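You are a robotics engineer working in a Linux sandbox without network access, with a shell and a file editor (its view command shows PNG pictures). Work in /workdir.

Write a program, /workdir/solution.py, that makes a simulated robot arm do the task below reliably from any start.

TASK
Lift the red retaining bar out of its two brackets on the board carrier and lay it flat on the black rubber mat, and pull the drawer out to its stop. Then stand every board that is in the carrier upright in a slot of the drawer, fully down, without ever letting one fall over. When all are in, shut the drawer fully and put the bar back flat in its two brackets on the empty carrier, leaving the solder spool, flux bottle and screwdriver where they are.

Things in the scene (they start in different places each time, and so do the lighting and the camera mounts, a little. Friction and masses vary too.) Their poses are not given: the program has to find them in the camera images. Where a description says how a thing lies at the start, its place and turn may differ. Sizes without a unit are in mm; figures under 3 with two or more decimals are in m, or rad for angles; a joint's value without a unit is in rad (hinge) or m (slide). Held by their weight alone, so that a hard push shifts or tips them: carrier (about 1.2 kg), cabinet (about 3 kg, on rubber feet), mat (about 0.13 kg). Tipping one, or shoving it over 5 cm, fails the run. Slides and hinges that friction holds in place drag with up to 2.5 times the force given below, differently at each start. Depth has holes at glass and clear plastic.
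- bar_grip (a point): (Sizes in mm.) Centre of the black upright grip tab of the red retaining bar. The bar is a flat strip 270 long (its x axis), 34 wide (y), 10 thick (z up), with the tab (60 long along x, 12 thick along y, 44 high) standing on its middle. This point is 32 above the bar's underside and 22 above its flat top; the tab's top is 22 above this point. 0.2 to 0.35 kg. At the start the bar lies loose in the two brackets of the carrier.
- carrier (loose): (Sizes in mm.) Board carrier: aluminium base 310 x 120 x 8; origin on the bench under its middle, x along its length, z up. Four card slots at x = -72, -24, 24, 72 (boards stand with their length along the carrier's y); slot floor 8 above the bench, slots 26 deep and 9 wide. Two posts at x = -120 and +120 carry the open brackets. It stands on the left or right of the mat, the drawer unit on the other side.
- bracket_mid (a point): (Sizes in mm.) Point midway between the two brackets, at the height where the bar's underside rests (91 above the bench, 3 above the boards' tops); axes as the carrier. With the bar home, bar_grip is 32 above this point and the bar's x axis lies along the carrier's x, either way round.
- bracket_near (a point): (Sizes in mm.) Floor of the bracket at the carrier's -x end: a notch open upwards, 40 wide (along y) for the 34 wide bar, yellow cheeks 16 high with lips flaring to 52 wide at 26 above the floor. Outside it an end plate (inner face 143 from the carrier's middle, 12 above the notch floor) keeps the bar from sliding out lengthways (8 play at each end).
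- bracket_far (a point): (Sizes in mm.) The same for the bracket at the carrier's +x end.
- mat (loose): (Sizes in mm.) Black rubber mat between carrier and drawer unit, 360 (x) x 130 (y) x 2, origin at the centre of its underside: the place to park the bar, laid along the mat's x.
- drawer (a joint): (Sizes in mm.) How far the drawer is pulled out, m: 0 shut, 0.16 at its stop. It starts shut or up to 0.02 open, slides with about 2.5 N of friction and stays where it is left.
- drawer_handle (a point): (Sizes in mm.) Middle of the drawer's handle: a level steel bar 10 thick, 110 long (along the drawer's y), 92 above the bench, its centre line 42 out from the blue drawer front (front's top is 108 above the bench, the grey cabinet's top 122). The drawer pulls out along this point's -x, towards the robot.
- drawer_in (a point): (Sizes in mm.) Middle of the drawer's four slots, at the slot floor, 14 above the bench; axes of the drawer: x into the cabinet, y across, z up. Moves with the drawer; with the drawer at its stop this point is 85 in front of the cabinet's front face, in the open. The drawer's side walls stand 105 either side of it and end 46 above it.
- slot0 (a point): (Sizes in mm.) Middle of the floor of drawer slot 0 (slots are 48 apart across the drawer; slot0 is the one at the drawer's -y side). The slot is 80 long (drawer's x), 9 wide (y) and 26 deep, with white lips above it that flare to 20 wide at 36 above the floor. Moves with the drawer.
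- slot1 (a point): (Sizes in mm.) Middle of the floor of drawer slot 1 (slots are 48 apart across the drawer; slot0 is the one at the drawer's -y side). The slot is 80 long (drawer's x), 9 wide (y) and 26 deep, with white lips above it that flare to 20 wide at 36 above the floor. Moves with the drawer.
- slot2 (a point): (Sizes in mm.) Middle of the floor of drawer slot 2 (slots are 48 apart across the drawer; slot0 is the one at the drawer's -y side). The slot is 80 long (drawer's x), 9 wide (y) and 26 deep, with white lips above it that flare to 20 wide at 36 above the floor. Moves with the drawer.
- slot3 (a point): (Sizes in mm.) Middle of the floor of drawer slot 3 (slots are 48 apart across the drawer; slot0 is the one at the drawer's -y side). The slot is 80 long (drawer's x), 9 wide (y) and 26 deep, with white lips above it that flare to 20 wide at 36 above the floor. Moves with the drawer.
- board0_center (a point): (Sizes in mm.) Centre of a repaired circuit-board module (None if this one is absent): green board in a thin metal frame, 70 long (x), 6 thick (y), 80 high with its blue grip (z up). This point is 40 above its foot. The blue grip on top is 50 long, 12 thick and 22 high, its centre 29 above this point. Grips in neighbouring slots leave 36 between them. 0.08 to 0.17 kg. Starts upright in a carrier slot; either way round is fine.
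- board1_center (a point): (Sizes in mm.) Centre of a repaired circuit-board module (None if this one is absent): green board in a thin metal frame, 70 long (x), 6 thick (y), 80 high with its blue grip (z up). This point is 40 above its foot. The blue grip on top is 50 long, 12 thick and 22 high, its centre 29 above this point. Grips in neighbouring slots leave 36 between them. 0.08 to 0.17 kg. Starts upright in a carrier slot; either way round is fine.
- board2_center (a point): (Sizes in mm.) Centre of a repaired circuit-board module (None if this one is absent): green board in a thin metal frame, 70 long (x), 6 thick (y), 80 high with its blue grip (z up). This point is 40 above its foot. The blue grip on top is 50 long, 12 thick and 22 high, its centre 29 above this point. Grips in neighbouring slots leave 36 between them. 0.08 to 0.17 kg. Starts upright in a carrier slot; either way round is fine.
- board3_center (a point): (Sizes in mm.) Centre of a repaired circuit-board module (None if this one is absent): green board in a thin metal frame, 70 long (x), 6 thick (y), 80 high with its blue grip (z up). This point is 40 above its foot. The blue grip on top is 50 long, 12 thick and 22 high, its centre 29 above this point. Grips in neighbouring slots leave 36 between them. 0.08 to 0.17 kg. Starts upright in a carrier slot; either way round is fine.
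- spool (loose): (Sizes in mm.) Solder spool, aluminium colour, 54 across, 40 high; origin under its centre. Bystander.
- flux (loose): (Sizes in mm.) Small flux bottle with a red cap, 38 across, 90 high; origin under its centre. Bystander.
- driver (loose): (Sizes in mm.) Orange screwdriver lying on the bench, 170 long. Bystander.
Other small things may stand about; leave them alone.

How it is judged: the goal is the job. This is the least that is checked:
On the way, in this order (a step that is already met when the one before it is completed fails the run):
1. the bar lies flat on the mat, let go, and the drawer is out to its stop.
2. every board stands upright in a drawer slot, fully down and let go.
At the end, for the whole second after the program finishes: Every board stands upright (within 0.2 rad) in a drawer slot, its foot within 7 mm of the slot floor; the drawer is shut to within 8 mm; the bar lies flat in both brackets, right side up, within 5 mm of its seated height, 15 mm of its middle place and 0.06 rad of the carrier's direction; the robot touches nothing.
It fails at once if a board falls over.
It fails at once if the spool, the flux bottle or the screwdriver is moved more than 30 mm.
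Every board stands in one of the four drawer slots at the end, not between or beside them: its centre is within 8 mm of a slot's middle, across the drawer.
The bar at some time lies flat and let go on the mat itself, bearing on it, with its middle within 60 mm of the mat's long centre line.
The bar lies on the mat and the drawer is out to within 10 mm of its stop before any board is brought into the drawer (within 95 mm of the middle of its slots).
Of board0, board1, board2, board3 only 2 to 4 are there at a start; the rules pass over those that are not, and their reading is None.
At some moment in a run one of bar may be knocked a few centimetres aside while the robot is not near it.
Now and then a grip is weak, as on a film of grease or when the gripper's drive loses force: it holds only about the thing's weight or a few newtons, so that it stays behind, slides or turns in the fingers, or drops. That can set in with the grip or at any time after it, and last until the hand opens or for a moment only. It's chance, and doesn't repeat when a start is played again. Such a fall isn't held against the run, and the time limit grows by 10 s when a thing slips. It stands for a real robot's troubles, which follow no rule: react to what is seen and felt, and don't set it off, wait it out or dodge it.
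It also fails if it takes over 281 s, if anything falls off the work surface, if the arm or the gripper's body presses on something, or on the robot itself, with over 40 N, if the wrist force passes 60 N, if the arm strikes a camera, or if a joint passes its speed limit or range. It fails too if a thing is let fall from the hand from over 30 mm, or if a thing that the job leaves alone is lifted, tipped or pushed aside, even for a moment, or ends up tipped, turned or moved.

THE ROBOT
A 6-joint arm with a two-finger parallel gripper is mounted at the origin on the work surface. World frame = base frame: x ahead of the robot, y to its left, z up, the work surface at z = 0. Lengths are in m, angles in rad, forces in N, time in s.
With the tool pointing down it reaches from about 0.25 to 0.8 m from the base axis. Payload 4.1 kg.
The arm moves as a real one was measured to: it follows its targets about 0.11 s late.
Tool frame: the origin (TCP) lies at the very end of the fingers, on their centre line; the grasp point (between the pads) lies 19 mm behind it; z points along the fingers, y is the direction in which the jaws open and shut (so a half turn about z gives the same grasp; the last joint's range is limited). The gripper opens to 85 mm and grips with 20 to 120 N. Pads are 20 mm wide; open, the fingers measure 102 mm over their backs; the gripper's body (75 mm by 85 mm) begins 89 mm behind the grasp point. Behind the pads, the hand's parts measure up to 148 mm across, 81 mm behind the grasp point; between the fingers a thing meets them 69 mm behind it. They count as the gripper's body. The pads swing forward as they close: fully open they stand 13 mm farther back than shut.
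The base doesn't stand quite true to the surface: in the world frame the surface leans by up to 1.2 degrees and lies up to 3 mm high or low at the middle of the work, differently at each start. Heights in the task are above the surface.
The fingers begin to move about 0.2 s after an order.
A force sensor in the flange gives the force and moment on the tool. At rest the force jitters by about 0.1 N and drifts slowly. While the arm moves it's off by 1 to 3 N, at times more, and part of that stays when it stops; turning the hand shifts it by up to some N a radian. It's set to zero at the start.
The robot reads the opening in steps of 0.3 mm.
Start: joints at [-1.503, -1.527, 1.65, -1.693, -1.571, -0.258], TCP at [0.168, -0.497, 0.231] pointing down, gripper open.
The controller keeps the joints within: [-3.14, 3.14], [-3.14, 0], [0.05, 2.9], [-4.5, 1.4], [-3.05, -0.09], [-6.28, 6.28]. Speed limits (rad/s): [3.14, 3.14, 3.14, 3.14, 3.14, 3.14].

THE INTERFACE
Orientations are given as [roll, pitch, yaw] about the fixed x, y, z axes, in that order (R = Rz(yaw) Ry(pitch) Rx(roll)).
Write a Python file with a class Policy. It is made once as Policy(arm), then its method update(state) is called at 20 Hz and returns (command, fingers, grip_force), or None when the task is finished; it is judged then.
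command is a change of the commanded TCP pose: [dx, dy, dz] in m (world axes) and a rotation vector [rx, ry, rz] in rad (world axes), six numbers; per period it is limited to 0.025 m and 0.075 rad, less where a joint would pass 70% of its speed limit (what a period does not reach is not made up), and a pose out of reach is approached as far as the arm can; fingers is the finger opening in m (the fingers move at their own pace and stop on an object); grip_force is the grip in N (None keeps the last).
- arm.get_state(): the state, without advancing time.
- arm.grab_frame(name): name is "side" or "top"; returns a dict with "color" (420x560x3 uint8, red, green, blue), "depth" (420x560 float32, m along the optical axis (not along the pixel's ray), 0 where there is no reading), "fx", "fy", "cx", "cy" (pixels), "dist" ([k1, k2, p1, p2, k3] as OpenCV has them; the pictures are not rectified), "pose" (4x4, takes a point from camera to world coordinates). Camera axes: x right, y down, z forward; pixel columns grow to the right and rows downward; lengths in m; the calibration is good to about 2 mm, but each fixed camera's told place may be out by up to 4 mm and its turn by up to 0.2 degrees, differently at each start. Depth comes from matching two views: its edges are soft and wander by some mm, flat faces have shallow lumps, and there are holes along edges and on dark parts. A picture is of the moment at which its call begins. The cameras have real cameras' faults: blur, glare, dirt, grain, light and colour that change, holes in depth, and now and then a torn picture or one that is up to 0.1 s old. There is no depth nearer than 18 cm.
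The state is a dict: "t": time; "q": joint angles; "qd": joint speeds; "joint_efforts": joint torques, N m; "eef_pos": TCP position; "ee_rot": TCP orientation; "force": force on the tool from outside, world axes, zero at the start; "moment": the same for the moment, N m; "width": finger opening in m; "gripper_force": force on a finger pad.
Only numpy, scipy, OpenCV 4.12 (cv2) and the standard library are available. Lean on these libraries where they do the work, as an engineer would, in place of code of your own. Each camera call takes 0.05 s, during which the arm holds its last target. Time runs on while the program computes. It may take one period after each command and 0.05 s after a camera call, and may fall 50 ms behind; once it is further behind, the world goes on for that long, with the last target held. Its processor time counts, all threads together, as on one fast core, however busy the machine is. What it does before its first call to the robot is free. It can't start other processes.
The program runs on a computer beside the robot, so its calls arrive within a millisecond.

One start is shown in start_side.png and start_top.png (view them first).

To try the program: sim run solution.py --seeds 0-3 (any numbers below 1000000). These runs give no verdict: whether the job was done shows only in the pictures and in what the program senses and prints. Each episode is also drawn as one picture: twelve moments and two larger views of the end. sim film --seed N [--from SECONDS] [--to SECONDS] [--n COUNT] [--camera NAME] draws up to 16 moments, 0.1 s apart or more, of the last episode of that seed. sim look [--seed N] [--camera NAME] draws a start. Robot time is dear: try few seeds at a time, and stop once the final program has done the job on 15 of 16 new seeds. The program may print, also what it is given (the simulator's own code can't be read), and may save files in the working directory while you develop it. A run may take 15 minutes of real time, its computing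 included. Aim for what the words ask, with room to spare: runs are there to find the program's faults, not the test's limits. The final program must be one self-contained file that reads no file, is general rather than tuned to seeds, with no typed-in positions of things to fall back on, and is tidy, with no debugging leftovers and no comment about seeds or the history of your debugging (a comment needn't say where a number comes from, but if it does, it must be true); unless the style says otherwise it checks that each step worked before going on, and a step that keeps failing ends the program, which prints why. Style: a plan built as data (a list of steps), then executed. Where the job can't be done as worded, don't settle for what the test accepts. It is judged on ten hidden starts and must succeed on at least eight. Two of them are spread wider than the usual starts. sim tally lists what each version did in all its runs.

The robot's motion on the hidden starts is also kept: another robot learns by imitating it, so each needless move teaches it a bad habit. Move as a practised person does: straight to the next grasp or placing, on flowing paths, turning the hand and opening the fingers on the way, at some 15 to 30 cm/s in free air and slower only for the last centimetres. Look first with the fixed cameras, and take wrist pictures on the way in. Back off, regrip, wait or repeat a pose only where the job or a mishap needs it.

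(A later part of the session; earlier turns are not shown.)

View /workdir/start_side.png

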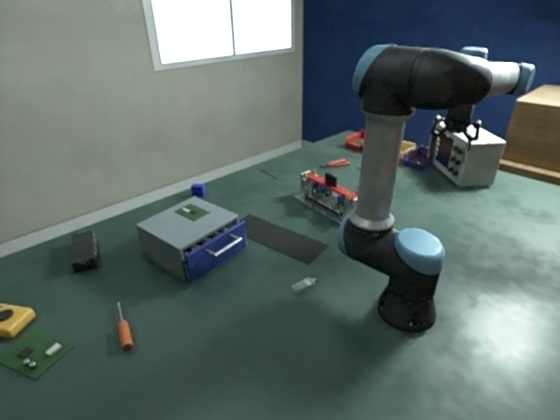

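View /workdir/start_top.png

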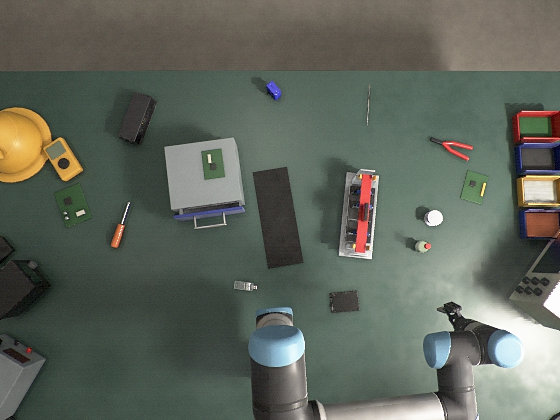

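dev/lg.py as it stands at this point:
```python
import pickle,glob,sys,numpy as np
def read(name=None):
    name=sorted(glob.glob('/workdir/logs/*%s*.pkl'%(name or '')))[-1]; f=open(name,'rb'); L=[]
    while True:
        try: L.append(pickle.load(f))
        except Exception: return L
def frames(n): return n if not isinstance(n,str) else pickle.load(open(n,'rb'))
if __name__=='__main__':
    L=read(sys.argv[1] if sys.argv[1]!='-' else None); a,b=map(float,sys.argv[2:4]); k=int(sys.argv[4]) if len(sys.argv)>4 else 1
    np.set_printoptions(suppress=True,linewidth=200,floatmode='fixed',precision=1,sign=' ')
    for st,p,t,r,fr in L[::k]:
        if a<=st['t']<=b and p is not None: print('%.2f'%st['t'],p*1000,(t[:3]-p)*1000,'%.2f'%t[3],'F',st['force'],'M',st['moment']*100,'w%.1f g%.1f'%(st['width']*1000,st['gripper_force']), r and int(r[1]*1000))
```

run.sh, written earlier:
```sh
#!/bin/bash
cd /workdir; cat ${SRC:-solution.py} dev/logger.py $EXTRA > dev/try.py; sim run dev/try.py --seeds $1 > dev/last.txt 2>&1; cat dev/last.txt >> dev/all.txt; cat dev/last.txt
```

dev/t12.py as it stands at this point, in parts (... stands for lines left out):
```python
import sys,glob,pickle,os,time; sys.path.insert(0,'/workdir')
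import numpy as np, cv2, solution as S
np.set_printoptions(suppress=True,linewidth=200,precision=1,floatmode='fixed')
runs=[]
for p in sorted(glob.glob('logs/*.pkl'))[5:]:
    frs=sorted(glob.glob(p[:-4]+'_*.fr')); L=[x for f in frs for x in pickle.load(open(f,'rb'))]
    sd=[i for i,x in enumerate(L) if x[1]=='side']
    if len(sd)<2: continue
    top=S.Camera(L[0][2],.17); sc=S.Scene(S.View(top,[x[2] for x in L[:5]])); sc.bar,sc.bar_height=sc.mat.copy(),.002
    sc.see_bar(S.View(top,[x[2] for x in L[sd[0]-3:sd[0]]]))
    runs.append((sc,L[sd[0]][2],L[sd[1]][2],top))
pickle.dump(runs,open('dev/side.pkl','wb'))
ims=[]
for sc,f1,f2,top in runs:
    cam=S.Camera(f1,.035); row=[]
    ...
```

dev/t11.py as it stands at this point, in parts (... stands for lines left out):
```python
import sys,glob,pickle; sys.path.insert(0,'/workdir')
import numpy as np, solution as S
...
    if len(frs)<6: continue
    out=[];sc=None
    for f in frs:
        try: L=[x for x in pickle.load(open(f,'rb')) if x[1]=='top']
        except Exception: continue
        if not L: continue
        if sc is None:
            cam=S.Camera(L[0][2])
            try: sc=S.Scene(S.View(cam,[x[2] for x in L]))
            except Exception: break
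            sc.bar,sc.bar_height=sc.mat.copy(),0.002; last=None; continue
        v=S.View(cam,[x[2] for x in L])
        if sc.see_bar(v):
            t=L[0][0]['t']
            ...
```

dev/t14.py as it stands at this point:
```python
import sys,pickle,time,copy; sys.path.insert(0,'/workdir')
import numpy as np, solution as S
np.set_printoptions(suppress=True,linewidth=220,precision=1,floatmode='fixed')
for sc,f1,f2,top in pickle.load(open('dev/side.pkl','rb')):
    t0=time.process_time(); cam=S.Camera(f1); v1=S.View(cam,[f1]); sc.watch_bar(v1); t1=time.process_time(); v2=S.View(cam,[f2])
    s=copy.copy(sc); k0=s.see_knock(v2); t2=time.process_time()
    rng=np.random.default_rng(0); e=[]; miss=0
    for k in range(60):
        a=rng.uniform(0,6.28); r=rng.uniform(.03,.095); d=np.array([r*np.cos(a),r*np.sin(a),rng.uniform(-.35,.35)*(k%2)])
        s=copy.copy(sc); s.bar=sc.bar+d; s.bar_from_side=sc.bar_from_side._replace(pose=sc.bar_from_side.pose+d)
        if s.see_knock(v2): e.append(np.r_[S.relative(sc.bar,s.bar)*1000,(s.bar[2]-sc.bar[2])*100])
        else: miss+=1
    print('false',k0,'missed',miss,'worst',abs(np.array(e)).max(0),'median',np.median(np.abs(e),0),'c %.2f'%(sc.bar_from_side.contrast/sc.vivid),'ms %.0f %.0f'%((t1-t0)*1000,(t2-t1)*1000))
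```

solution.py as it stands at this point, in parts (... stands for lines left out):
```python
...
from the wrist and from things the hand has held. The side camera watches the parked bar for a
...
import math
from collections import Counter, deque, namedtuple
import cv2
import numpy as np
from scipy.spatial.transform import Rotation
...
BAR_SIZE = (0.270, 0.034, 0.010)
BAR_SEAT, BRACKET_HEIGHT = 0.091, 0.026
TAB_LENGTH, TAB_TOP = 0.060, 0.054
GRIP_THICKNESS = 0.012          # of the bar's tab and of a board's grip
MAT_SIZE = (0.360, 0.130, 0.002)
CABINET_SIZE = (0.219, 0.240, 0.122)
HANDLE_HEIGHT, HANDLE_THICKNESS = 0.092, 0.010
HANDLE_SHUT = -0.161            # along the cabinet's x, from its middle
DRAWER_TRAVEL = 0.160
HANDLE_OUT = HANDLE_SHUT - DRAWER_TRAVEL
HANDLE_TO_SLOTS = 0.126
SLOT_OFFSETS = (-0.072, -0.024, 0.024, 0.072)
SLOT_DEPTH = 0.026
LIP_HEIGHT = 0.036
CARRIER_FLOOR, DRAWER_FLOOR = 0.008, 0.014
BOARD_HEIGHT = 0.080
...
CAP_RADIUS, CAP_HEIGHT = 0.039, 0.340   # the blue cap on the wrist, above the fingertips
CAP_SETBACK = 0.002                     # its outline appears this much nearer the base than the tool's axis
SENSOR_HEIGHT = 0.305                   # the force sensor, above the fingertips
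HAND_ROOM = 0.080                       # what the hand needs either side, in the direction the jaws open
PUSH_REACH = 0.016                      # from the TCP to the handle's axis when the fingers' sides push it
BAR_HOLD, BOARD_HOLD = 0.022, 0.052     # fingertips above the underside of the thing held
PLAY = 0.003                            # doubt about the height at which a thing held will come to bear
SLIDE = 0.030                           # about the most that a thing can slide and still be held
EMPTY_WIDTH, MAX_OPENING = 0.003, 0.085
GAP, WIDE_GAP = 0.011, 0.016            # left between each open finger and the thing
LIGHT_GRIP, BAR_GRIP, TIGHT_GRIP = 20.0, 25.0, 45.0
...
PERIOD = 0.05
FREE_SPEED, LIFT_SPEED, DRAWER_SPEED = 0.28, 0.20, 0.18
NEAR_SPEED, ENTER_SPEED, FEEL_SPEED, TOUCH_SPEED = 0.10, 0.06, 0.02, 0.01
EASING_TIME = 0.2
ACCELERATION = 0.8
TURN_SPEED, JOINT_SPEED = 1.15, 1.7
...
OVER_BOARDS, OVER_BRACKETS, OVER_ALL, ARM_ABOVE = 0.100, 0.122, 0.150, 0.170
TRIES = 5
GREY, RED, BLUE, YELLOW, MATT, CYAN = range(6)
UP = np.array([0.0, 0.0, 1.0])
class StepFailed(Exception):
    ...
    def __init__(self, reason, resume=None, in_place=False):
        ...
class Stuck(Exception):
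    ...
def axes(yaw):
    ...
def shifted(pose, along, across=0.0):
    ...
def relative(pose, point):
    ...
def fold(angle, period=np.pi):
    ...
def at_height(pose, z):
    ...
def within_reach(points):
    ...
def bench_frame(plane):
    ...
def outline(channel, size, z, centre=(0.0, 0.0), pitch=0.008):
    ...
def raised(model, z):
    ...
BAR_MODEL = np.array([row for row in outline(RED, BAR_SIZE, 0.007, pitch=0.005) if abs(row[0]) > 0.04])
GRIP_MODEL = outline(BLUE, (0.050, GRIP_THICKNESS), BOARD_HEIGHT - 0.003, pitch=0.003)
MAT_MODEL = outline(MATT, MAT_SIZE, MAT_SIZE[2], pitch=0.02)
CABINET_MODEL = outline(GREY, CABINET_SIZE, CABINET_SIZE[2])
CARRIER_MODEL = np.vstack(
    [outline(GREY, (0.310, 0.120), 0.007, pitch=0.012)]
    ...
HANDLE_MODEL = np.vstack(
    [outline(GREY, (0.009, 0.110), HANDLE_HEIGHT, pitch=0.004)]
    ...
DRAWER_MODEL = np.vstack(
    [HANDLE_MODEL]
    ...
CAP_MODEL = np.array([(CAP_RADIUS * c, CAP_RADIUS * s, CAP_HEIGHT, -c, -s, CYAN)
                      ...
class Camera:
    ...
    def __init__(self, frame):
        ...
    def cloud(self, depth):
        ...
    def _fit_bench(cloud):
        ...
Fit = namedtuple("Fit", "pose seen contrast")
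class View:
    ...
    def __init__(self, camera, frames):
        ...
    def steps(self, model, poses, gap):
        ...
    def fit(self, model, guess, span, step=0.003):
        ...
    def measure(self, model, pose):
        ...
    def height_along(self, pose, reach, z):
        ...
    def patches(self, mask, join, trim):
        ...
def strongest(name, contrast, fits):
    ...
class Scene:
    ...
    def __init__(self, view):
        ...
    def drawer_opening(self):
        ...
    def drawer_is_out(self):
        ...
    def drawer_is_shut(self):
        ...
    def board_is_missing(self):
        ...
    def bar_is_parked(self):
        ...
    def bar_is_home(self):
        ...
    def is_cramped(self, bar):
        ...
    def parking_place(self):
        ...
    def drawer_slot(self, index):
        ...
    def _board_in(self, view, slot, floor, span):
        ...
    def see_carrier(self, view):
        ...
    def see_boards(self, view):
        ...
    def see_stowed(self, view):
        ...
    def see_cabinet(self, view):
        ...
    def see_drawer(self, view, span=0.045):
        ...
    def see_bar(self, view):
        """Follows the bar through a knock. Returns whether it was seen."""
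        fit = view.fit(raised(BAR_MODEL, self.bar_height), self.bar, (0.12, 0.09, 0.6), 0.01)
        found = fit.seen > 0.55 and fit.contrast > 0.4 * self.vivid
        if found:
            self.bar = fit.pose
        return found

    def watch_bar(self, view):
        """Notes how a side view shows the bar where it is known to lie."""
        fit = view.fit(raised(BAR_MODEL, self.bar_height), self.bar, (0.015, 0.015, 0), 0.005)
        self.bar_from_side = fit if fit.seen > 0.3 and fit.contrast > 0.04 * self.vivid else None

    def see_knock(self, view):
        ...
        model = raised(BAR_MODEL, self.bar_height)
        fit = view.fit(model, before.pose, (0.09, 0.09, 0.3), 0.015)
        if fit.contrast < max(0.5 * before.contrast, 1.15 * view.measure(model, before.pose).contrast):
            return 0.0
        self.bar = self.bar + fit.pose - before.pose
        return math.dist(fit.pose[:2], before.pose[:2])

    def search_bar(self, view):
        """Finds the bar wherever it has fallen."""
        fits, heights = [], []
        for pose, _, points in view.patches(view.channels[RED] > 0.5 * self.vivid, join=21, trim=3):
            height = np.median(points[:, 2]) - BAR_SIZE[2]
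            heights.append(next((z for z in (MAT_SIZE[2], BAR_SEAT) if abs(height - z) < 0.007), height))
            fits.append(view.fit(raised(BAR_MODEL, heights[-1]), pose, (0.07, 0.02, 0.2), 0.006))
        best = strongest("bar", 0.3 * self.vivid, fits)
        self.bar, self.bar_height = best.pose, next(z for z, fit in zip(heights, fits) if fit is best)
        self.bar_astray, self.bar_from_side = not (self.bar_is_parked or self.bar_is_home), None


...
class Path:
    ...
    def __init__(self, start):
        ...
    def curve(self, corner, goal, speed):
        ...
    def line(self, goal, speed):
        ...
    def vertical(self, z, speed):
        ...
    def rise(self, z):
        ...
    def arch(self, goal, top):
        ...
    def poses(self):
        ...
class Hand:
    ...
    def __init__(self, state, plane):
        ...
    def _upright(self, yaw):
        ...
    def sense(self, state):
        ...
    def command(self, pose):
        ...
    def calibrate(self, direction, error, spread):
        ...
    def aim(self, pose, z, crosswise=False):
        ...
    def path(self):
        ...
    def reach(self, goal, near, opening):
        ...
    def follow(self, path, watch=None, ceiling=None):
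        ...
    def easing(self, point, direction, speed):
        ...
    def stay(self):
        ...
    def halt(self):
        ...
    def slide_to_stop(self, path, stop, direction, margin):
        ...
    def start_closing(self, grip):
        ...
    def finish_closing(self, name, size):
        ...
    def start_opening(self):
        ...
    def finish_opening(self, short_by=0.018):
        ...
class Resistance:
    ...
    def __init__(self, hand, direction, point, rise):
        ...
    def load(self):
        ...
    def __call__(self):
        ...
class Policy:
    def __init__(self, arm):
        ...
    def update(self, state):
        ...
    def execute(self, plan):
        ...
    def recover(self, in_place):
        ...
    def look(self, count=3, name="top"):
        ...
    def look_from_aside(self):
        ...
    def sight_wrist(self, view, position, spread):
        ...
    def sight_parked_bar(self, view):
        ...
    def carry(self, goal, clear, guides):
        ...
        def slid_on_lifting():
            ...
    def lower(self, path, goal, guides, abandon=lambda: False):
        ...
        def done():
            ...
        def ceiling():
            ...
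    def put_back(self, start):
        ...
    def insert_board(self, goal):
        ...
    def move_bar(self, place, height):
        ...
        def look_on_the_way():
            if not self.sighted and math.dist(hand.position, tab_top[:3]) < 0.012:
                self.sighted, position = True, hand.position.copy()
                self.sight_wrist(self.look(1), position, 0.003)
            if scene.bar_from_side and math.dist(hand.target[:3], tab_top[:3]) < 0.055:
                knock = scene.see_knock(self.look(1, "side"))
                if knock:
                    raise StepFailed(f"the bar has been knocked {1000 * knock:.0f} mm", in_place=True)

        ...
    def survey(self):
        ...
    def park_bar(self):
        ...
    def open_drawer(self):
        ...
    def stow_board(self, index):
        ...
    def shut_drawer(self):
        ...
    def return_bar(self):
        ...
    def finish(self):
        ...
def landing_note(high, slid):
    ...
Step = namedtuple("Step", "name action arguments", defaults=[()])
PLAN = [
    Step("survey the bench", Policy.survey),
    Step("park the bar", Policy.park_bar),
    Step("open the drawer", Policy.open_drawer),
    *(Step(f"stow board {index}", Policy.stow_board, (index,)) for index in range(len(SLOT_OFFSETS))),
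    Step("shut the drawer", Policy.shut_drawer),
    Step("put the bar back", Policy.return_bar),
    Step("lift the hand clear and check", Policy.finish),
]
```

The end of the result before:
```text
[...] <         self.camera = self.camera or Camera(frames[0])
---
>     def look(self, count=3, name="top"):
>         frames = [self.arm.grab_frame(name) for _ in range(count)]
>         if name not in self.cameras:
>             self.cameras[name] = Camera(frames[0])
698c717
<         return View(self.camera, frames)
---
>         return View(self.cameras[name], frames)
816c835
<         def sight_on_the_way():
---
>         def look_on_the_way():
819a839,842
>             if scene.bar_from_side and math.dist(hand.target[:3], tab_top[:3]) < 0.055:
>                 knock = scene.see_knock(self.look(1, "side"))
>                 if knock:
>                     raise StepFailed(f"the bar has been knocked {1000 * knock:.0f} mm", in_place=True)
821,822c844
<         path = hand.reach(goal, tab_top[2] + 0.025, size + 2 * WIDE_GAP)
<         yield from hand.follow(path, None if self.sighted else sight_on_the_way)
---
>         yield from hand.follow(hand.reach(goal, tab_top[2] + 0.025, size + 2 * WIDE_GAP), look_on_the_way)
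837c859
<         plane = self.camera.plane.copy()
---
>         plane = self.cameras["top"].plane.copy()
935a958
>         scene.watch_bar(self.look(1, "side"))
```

```bash
cd /workdir && touch dev/full && EXTRA="dev/inject4.py" dev/run.sh 10 | grep -v -E 'none there|printed|survey'; python3 dev/lg.py - 10.8 14.6 2 | cut -c1-75; awk 'length>120' solution.py
```

```text
seed 10: ran (19.24 s, 1.19 s of it while the program computed)
  peaks (forces smoothed over 0.04 s; joint_speed as a share of its limit): {'wrist_N': 12.74, 'joint_speed': 0.18}
    log /workdir/logs/1799220270728914975
    park the bar: set down -0.6 mm from the height expected
    fake: faked True [ 50. -19.  15.]
    put the bar back: trying again, because the bar has been knocked 53 mm
    12.44 error [0.6, -0.1] -14.04
    put the bar back: set down +0.7 mm from the height expected
seed 10 drawn, picture: /workdir/pics/film_95_10.png
1 run
10.94 [ 488.1  326.9  112.4] [ 1.0 -1.0  8.2] 0.10 F [ 0.4 -2.1 -0.0] M [ 1
11.04 [ 488.5  326.4  116.6] [ 6.9 -7.4 16.2] 0.10 F [-0.9 -2.1 -2.3] M [10
11.14 [ 492.1  322.6  126.4] [ 17.4 -19.2  16.4] 0.10 F [ 0.7 -0.3  0.3] M 
11.24 [ 502.3  311.7  137.4] [ 25.3 -28.5  10.6] 0.10 F [-0.8 -0.8  0.4] M 
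11.34 [ 518.2  294.2  145.0] [ 27.8 -31.5   4.8] 0.10 F [-0.3 -1.5  1.0] M 
11.44 [ 536.2  274.2  148.7] [ 28.3 -32.1   1.3] 0.10 F [-0.5 -2.0 -0.5] M 
11.54 [ 554.6  253.7  149.9] [ 28.4 -32.1   0.1] 0.10 F [ 0.4 -0.8 -0.4] M 
11.64 [ 573.0  233.2  150.0] [ 28.5 -32.1  -0.0] 0.09 F [ 0.3 -1.1 -0.4] M 
11.74 [ 591.5  212.6  150.1] [ 28.5 -32.1  -0.1] 0.09 F [ 0.5 -1.8 -0.2] M 
11.84 [ 610.0  192.0  150.1] [ 28.5 -32.1  -0.1] 0.09 F [ 0.2 -2.0  0.5] M 
11.94 [ 628.5  171.5  150.1] [ 28.5 -32.1  -1.2] 0.09 F [ 0.6 -2.8 -0.3] M 
12.04 [ 647.0  151.0  149.6] [ 28.2 -31.8  -5.1] 0.09 F [ 1.1 -1.8 -0.1] M 
12.14 [ 665.4  130.5  147.0] [ 26.7 -30.2 -12.5] 0.09 F [ 0.4 -2.2  0.2] M 
12.24 [ 683.1  110.9  140.0] [ 19.2 -21.9 -21.5] 0.09 F [ 0.7 -3.1  1.0] M 
12.34 [ 700.8   90.7  118.9] [  3.8  -4.3 -10.1] 0.09 F [ 2.8 -2.9  0.8] M 
12.49 [ 703.6   86.9  109.9] [ 1.0 -0.5  2.9] 0.09 F [ 0.5 -2.4 -0.8] M [-4
12.59 [ 704.2   86.5  110.5] [-0.6  0.4 14.0] 0.09 F [ 0.8 -2.1 -0.8] M [ 2
12.69 [ 703.8   86.7  118.1] [-6.2  2.5 23.2] 0.09 F [ 2.0 -2.4 -2.1] M [ 1
12.79 [ 700.7   87.9  132.3] [-15.4   6.0  17.3] 0.08 F [ 2.4 -2.4 -0.3] M 
12.89 [ 691.9   91.3  144.7] [-21.7   8.4   2.6] 0.08 F [ 2.6 -2.0  1.1] M 
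12.99 [ 678.4   96.7  148.2] [-18.0   6.8 -14.4] 0.07 F [ 1.1 -2.3  1.3] M 
13.09 [ 666.5  101.4  141.1] [-10.4   3.8 -31.0] 0.06 F [-0.0 -1.7  2.0] M 
13.19 [ 659.4  104.2  122.9] [ -3.5   1.0 -33.1] 0.06 F [-0.1 -1.6  1.0] M 
13.29 [ 656.5  105.1  101.0] [ -0.7   0.1 -23.7] 0.06 F [ 0.5 -2.0 -1.0] M 
13.39 [ 655.8  105.2   84.4] [  0.0   0.0 -17.1] 0.06 F [ 0.4 -2.2 -0.2] M 
13.49 [ 655.8  105.2   73.0] [  0.0  -0.0 -15.6] 0.06 F [ 1.3 -1.8  0.8] M 
13.59 [ 655.9  105.2   62.9] [ -0.0   0.0 -15.4] 0.06 F [ 0.7 -3.0  0.1] M 
13.69 [ 655.9  105.2   53.0] [ -0.0   0.0 -15.4] 0.06 F [ 0.7 -1.9  0.5] M 
13.79 [ 655.9  105.2   43.0] [ -0.0   0.0 -15.1] 0.06 F [ 0.7 -2.4  0.5] M 
13.89 [ 655.9  105.2   33.3] [ 0.0 -0.0 -9.3] 0.06 F [ 1.4 -1.2 -0.7] M [ 0
13.99 [ 655.8  105.2   26.4] [ 0.1  0.0 -2.4] 0.06 F [ 0.4 -2.2  0.0] M [ 0
14.09 [ 655.7  105.2   24.2] [ 0.1  0.0 -0.2] 0.06 F [ 0.7 -1.8  0.2] M [-0
14.19 [ 655.8  105.2   24.0] [ 0.0  0.0 -0.0] 0.06 F [ 0.6 -1.9  0.1] M [-0
14.29 [ 655.9  105.2   24.0] [ 0.0  0.0  0.0] 0.06 F [ 0.6 -1.8 -0.0] M [ 0
14.39 [ 655.9  105.1   24.2] [-0.1  0.1 -0.2] 0.06 F [ 1.5 -0.6 -0.5] M [ 3
14.49 [ 655.9  105.2   24.2] [-0.1  0.0  3.8] 0.06 F [ 0.8 -2.1  0.0] M [-2
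14.59 [ 655.5  105.2   25.6] [  0.4   0.0  11.9] 0.06 F [ 0.9 -2.1 -4.4] M
```

```bash
cd /workdir && python3 - <<'E'
import sys,glob; sys.path.insert(0,'dev'); import lg, numpy as np
for p in sorted(glob.glob('logs/*.pkl')):
    L=lg.read(p[5:-4]); t=np.array([x[0]['t'] for x in L]); d=np.diff(t)
    print(p[-9:-4],[(round(float(t[i]),1),round(float(d[i]),2)) for i in np.flatnonzero(d>0.21)])
E
```

```text
02198 [(0.0, 0.51), (9.9, 0.32), (12.0, 0.26)]
80764 [(0.0, 0.59), (6.8, 0.25), (9.5, 0.32), (47.6, 0.36)]
39477 [(0.0, 0.52), (10.0, 0.25), (23.4, 0.26), (28.2, 0.3), (31.5, 0.25)]
77001 [(0.0, 1.36), (12.0, 0.34), (13.8, 0.33), (39.5, 0.25)]
80780 [(0.0, 0.42), (7.4, 0.35), (18.7, 0.3), (45.6, 0.32), (53.9, 0.28), (60.8, 0.36)]
77352 [(0.0, 0.56), (8.4, 0.28), (11.7, 0.27), (13.8, 0.31), (17.2, 0.25), (24.9, 0.25), (41.4, 0.25), (49.8, 0.25)]
63320 [(0.0, 0.46), (8.0, 0.25), (11.0, 0.35), (13.0, 0.27), (24.2, 0.26), (29.0, 0.26), (40.7, 0.31)]
10327 [(0.0, 0.43), (7.8, 0.28), (10.1, 0.38)]
26721 [(0.0, 0.59), (9.8, 0.36)]
28347 [(0.0, 0.47), (8.9, 0.38)]
17125 [(0.0, 0.41), (9.3, 0.48)]
05414 [(0.0, 0.71), (9.9, 0.35)]
33259 [(0.0, 1.06), (10.0, 0.37)]
14975 [(0.0, 1.44), (10.6, 0.3)]
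```

```bash
cd /workdir && sim run solution.py --seeds 3000-3007 > dev/f3.txt; grep -v -E 'none there|printed|survey' dev/f3.txt
```

```text
seed 3000: ran (49.94 s, 0.39 s of it while the program computed)
  peaks (forces smoothed over 0.04 s; joint_speed as a share of its limit): {'wrist_N': 20.4, 'joint_speed': 0.3}
    park the bar: set down +0.3 mm from the height expected
    open the drawer: out by 159 mm
    stow board 0: in drawer slot 3, set down +0.8 mm from the height expected
    stow board 1: in drawer slot 2, set down +0.7 mm from the height expected
    stow board 2: trying again, because the board slid in the fingers
    stow board 2: in drawer slot 1, set down +0.8 mm from the height expected
    shut the drawer: shut
    put the bar back: set down -0.1 mm from the height expected
    lift the hand clear and check: done, 3 boards stowed, the drawer 0 mm from shut
seed 3001: ran (44.45 s, 0.25 s of it while the program computed)
  peaks (forces smoothed over 0.04 s; joint_speed as a share of its limit): {'wrist_N': 16.77, 'joint_speed': 0.27}
    park the bar: set down -0.2 mm from the height expected
    open the drawer: out by 160 mm
    stow board 0: in drawer slot 3, set down -0.2 mm from the height expected
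    stow board 1: in drawer slot 2, set down -0.2 mm from the height expected
    shut the drawer: shut
    put the bar back: trying again, because the bar slid in the fingers
    put the bar back: set down +0.3 mm from the height expected
    lift the hand clear and check: done, 2 boards stowed, the drawer 0 mm from shut
seed 3002: ran (52.32 s, 0.42 s of it while the program computed)
  peaks (forces smoothed over 0.04 s; joint_speed as a share of its limit): {'wrist_N': 24.35, 'joint_speed': 0.29}
    park the bar: set down +1.0 mm from the height expected
    open the drawer: out by 160 mm
    stow board 0: in drawer slot 3, set down +1.8 mm from the height expected
    stow board 1: in drawer slot 2, set down +1.9 mm from the height expected
    stow board 2: in drawer slot 1, set down +1.9 mm from the height expected
    shut the drawer: shut; the bar has been knocked 53 mm
    put the bar back: set down -0.8 mm from the height expected
    lift the hand clear and check: done, 3 boards stowed, the drawer 0 mm from shut
seed 3003: stopped at 42.92 s: the force at the wrist passed 60 N (42.92 s, 0.28 s of it while the program computed)
  peaks (forces smoothed over 0.04 s; joint_speed as a share of its limit): {'wrist_N': 63.21, 'joint_speed': 0.26}
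    park the bar: set down +0.4 mm from the height expected
    open the drawer: trying again, because the bar is not to be seen well on the mat
    park the bar: set down +0.2 mm from the height expected
    open the drawer: it is out
    stow board 0: in drawer slot 0, set down +0.9 mm from the height expected
    stow board 3: in drawer slot 1, set down -5.2 mm from the height expected
    shut the drawer: shut
    put the bar back: trying again, because the bar has been knocked 20 mm
seed 3004: ran (71.25 s, 0.5 s of it while the program computed)
  peaks (forces smoothed over 0.04 s; joint_speed as a share of its limit): {'wrist_N': 19.66, 'joint_speed': 0.3}
    park the bar: set down -0.6 mm from the height expected
    open the drawer: trying again, because the bar is not to be seen well on the mat
    park the bar: set down +2.1 mm from the height expected
    open the drawer: it is out
    stow board 0: trying again, because the carrier's slot was hidden
    stow board 0: in drawer slot 0, set down -0.7 mm from the height expected
    stow board 1: in drawer slot 1, set down -0.8 mm from the height expected
    stow board 2: trying again, because the board slid in the fingers
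    stow board 2: in drawer slot 2, set down -0.8 mm from the height expected
    shut the drawer: shut
    put the bar back: trying again, because the bar has been knocked 10 mm
    put the bar back: trying again, because the bar is not down in its brackets
    put the bar back: set down -4.2 mm from the height expected
    lift the hand clear and check: done, 3 boards stowed, the drawer 0 mm from shut
seed 3005: ran (50.55 s, 0.35 s of it while the program computed)
  peaks (forces smoothed over 0.04 s; joint_speed as a share of its limit): {'wrist_N': 17.85, 'joint_speed': 0.29}
    park the bar: trying again, because the bar slid in the fingers
    park the bar: trying again, because the bar slid in the fingers
    park the bar: set down -1.1 mm from the height expected
    open the drawer: out by 162 mm
    stow board 1: in drawer slot 3, set down -1.7 mm from the height expected
    stow board 3: in drawer slot 2, set down -1.8 mm from the height expected
    shut the drawer: shut; the bar has been knocked 68 mm
    put the bar back: set down +1.0 mm from the height expected
    lift the hand clear and check: done, 2 boards stowed, the drawer 1 mm from shut
seed 3006: ran (45.93 s, 0.43 s of it while the program computed)
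  peaks (forces smoothed over 0.04 s; joint_speed as a share of its limit): {'wrist_N': 20.59, 'joint_speed': 0.25}
    park the bar: set down -0.2 mm from the height expected
    open the drawer: out by 162 mm
    stow board 0: in drawer slot 3, set down -1.9 mm from the height expected
    stow board 1: in drawer slot 2, set down -0.7 mm from the height expected
    stow board 3: in drawer slot 1, set down -1.1 mm from the height expected
    shut the drawer: shut; the bar has been knocked 82 mm
    put the bar back: set down +2.4 mm from the height expected
    lift the hand clear and check: done, 3 boards stowed, the drawer 1 mm from shut
seed 3007: ran (37.22 s, 0.32 s of it while the program computed)
  peaks (forces smoothed over 0.04 s; joint_speed as a share of its limit): {'wrist_N': 18.44, 'joint_speed': 0.5}
    park the bar: set down +0.3 mm from the height expected
    open the drawer: out by 160 mm
    stow board 0: in drawer slot 3, set down +0.9 mm from the height expected
    stow board 3: in drawer slot 2, set down +1.4 mm from the height expected
    shut the drawer: shut
    put the bar back: set down -0.1 mm from the height expected
    lift the hand clear and check: done, 2 boards stowed, the drawer 0 mm from shut
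seed 3000 drawn, picture: /workdir/pics/film_103_3000.png
seed 3001 drawn, picture: /workdir/pics/film_103_3001.png
seed 3002 drawn, picture: /workdir/pics/film_103_3002.png
seed 3003 drawn, picture: /workdir/pics/film_103_3003.png
seed 3004 drawn, picture: /workdir/pics/film_103_3004.png
seed 3005 drawn, picture: /workdir/pics/film_103_3005.png
seed 3006 drawn, picture: /workdir/pics/film_103_3006.png
seed 3007 drawn, picture: /workdir/pics/film_103_3007.png
8 run
```

View /workdir/pics/film_103_3003.png

View /workdir/pics/film_103_3004.png

```bash
cd /workdir && sim film --seed 3003 --from 38.4 --to 42.9 --n 12 --camera side;  sim film --seed 3003 --from 38.4 --to 42.9 --n 12 --camera top
```

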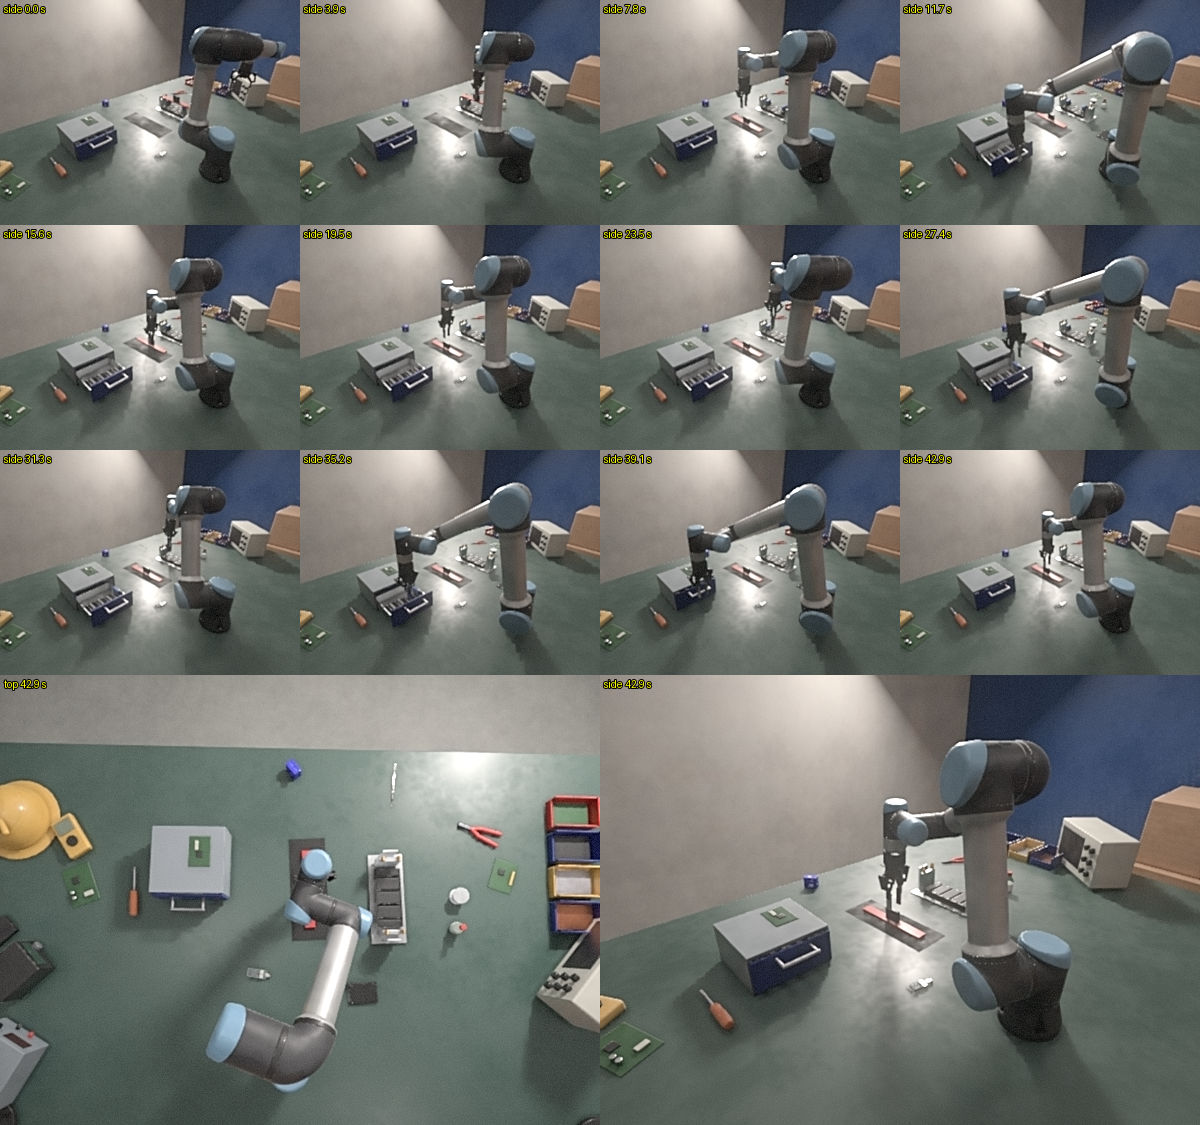

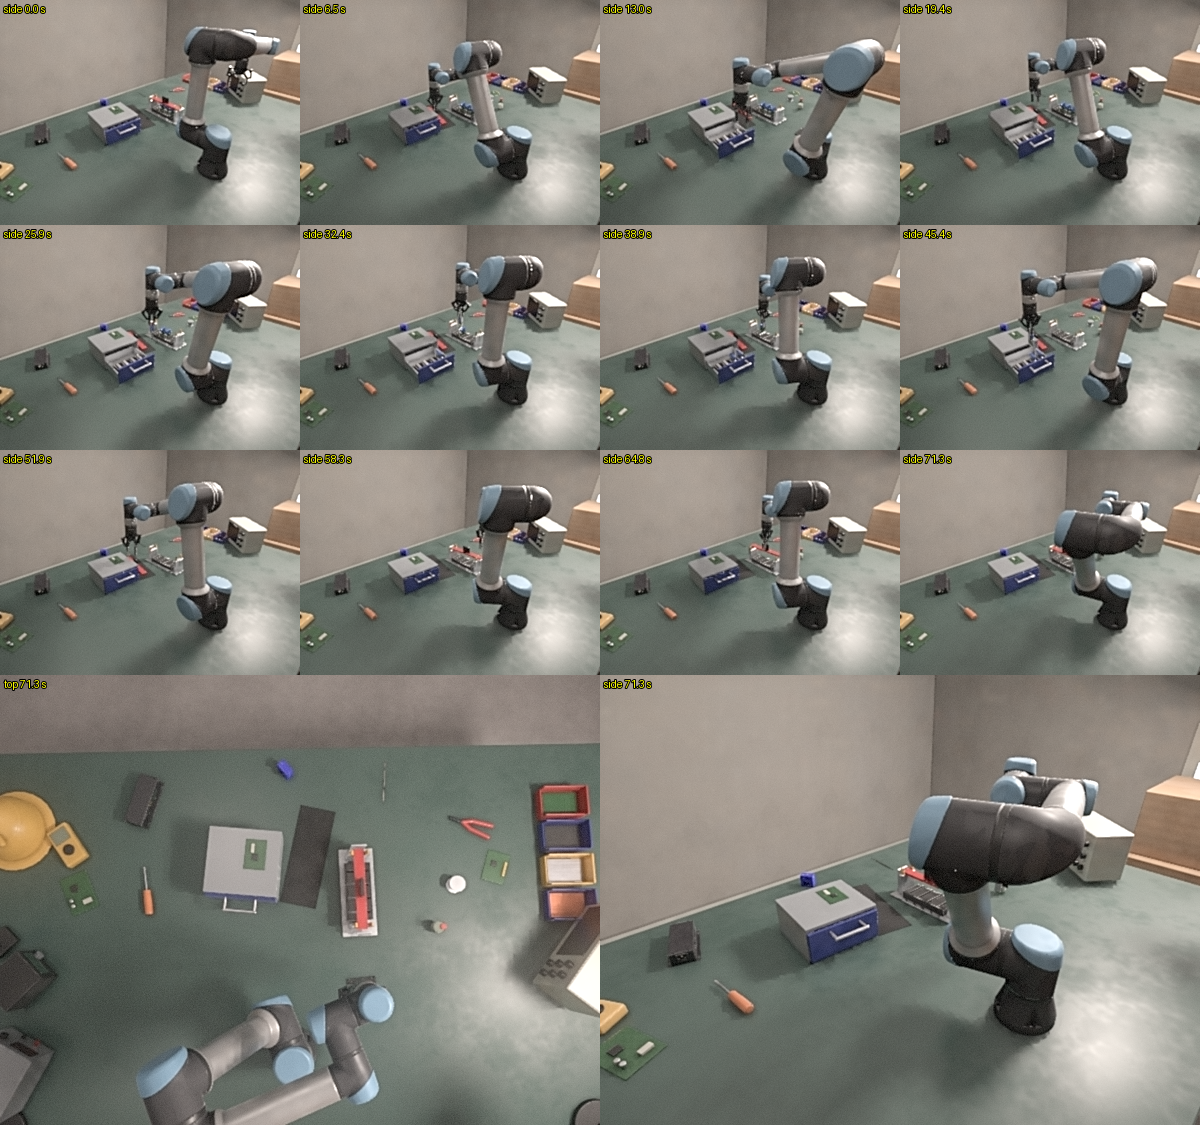

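```text
picture: /workdir/pics/part_11_3003.png
picture: /workdir/pics/part_12_3003.png
```

View /workdir/pics/part_11_3003.png

```bash
cd /workdir && sim film --seed 3003 --from 7 --to 21 --n 12 --camera top; sim film --seed 3004 --from 7 --to 29 --n 16 --camera top; sim film --seed 3004 --from 49 --to 71 --n 16 --camera top
```

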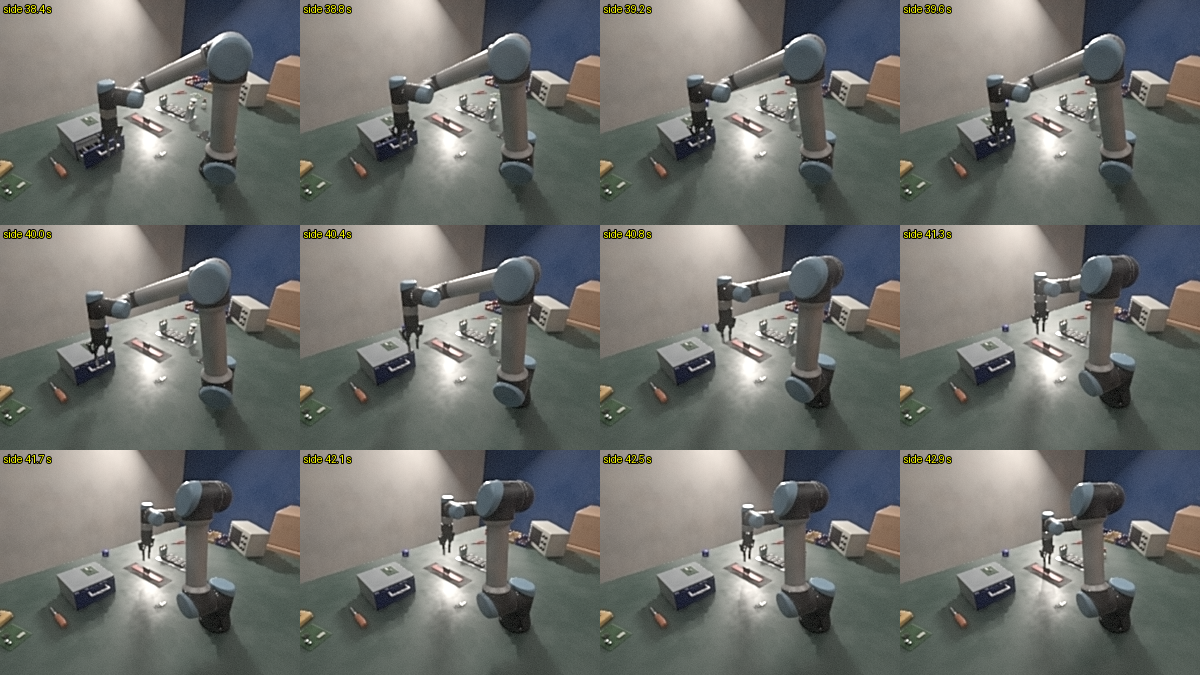

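```text
picture: /workdir/pics/part_13_3003.png
picture: /workdir/pics/part_14_3004.png
picture: /workdir/pics/part_15_3004.png
```

View /workdir/pics/part_13_3003.png

View /workdir/pics/part_14_3004.png

View /workdir/pics/part_15_3004.png

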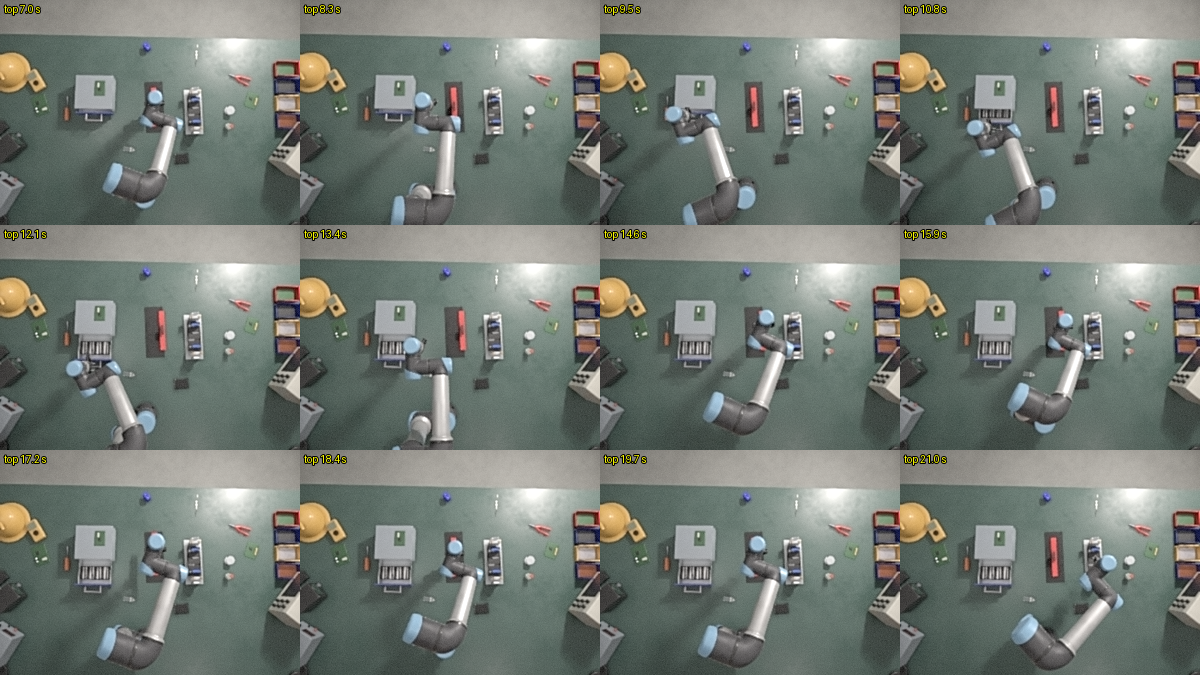

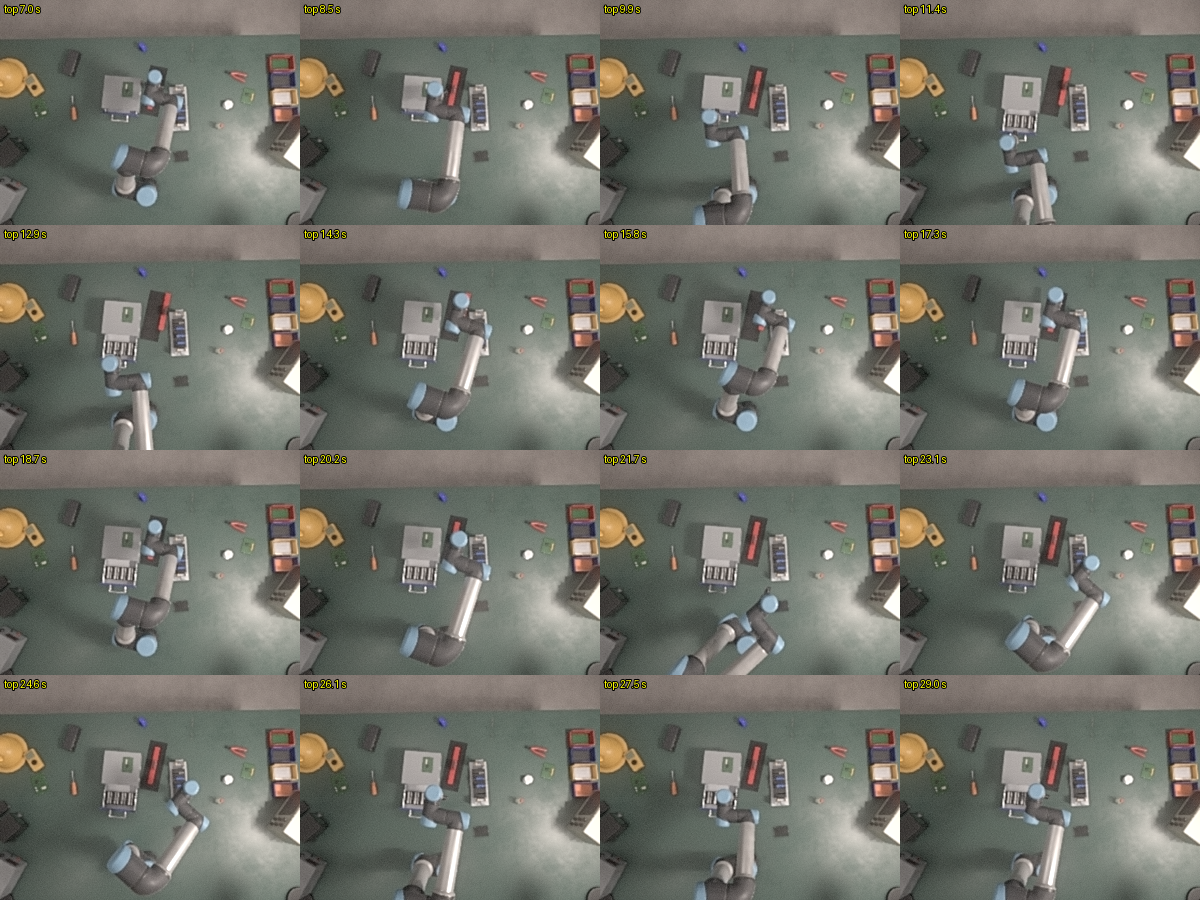

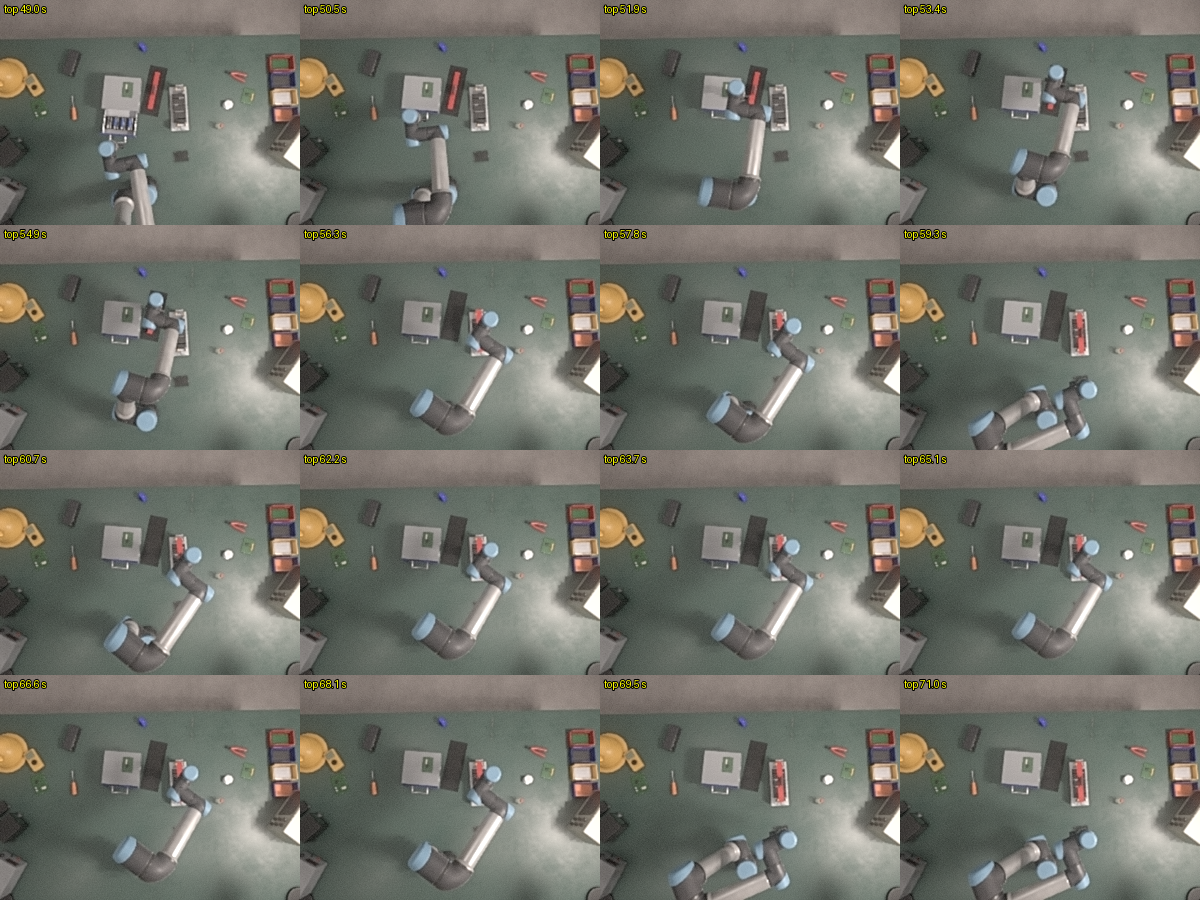

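```bash
cd /workdir && cp solution.py dev/v16.py && python3 - <<'E'
s=open('solution.py').read()
def rep(a,b):
    global s
    assert s.count(a)==1,a
    s=s.replace(a,b)
a=s.index('    def watch_bar'); b=s.index('    def search_bar')
s=s[:a]+'''    def _roughly_fit_bar(self, view):
        return view.fit(raised(BAR_MODEL, self.bar_height), self.bar, (0.09, 0.09, 0.3), 0.015)

    def watch_bar(self, view):
        """Notes how a side view shows the bar, if it shows it about where it is known to lie."""
        fit = self._roughly_fit_bar(view)
        shown = fit.contrast > 0.04 * self.vivid and math.dist(fit.pose[:2], self.bar[:2]) < 0.03
        self.bar_from_side = fit if shown else None

    def see_knock(self, view):
        """Whether a second side view shows the watched bar elsewhere. Such a view is too poor to aim by."""
        before, self.bar_from_side = self.bar_from_side, None
        fit, unmoved = self._roughly_fit_bar(view), view.measure(raised(BAR_MODEL, self.bar_height), before.pose)
        return math.dist(fit.pose[:2], before.pose[:2]) > 0.025 and fit.contrast > 1.15 * unmoved.contrast

'''+s[b:]
rep('''            if scene.bar_from_side and math.dist(hand.target[:3], tab_top[:3]) < 0.055:
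                knock = scene.see_knock(self.look(1, "side"))
                if knock:
                    raise StepFailed(f"the bar has been knocked {1000 * knock:.0f} mm", in_place=True)
''','''            coming_down = math.dist(hand.target[:3], tab_top[:3]) < 0.055
            if scene.bar_from_side and coming_down and scene.see_knock(self.look(1, "side")):
                raise StepFailed("the bar has been knocked aside")
''')
open('solution.py','w').write(s)
E
cat > dev/inject4.py <<'E'

def _fake(self):
    hand, scene = self.hand, self.scene
    goal = hand.aim(shifted(scene.handle, -PUSH_REACH - 0.01), HANDLE_HEIGHT + 0.01)
    yield from hand.follow(hand.reach(goal, 0.13, 0.034)); yield from hand.halt()
    scene.see_bar(self.look())
    scene.watch_bar(self.look(1, "side"))
    f = scene.bar_from_side
    goal = hand.aim(scene.bar, 0.11)
    yield from hand.follow(hand.reach(goal, 0.11, 0.044))
    v = self.look(1, "side")
    yield from hand.halt()
    return "%s %s" % (f, f and scene.see_knock(v))
PLAN[2:] = [Step("fake", _fake)]
E
EXTRA="dev/inject4.py" dev/run.sh 3003,3004 | grep -v -E 'none there|printed|survey|drawn'
```

```text
seed 3003: ran (13.37 s, 0.07 s of it while the program computed)
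  peaks (forces smoothed over 0.04 s; joint_speed as a share of its limit): {'wrist_N': 16.01, 'joint_speed': 0.19}
    log /workdir/logs/1799220687685483567
    park the bar: set down +0.4 mm from the height expected
    fake: Fit(pose=array([ 0.56558642, -0.02552996, -0.10287338]), seen=np.float64(1.0), contrast=np.float64(0.014992920557657878)) False
seed 3004: ran (14.09 s, 0.99 s of it while the program computed)
  peaks (forces smoothed over 0.04 s; joint_speed as a share of its limit): {'wrist_N': 11.14, 'joint_speed': 0.25}
    log /workdir/logs/1799220687684278081
    park the bar: set down -0.6 mm from the height expected
    fake: Fit(pose=array([ 0.69603548, -0.13310218, -0.26166479]), seen=np.float64(0.5444444444444444), contrast=np.float64(0.09146849963129783)) False
2 run
```

```bash
cd /workdir && python3 - <<'E'
import re
s=open('dev/t12.py').read().split("ims=[]")[0].replace("S.Camera(L[0][2],.17)","S.Camera(L[0][2])")
open('dev/t12b.py','w').write(s)
E
python3 dev/t12b.py; cat > dev/t14.py <<'E'
import sys,pickle,time,copy; sys.path.insert(0,'/workdir')
import numpy as np, solution as S
np.set_printoptions(suppress=True,linewidth=220,precision=1,floatmode='fixed')
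for sc,f1,f2,top in pickle.load(open('dev/side.pkl','rb')):
    cam=S.Camera(f1); v1=S.View(cam,[f1]); v2=S.View(cam,[f2]); a,b=sc._roughly_fit_bar(v1),sc._roughly_fit_bar(v2)
    sc.watch_bar(v1); m=S.raised(S.BAR_MODEL,.002)
    print('ref off',S.relative(sc.bar,a.pose)*1000,'c %.3f'%(a.contrast/sc.vivid),'still: moved %.0f mm, gate %.2f'%(1000*np.linalg.norm(a.pose[:2]-b.pose[:2]),b.contrast/v2.measure(m,a.pose).contrast),end=' ')
    if not sc.bar_from_side: print('unwatched'); continue
    rng=np.random.default_rng(0); hit=0
    for k in range(60):
        t=rng.uniform(0,6.28); r=rng.uniform(.04,.09); d=np.array([r*np.cos(t),r*np.sin(t),rng.uniform(-.3,.3)*(k%2)])
        s=copy.copy(sc); s.bar=sc.bar+d; s.bar_from_side=a._replace(pose=a.pose+d); hit+=s.see_knock(v2)
    print('alarm',copy.copy(sc).see_knock(v2),'caught',hit,'/60')
E
python3 dev/t14.py
```

```text
ref off [ 1.3 -2.0] c 0.276 still: moved 1 mm, gate 1.00 alarm False caught 60 /60
ref off [6.1 2.4] c 0.189 still: moved 1 mm, gate 1.00 alarm False caught 60 /60
ref off [ 2.4 -1.3] c 0.238 still: moved 1 mm, gate 1.00 alarm False caught 60 /60
ref off [-1.0  5.8] c 0.244 still: moved 0 mm, gate 1.00 alarm False caught 60 /60
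ref off [-0.6  6.8] c 0.253 still: moved 0 mm, gate 1.00 alarm False caught 60 /60
ref off [2.7 6.0] c 0.117 still: moved 1 mm, gate 1.00 alarm False caught 60 /60
ref off [-8.5  7.4] c 0.136 still: moved 4 mm, gate 1.01 alarm False caught 60 /60
ref off [11.0  3.0] c 0.770 still: moved 2 mm, gate 1.01 alarm False caught 60 /60
ref off [-8.4  8.0] c 0.125 still: moved 6 mm, gate 1.02 alarm False caught 60 /60
ref off [-3.4 -4.5] c 0.279 still: moved 4 mm, gate 1.09 alarm False caught 60 /60
ref off [ 8.1 18.4] c 0.043 still: moved 1 mm, gate 1.05 alarm False caught 60 /60
```

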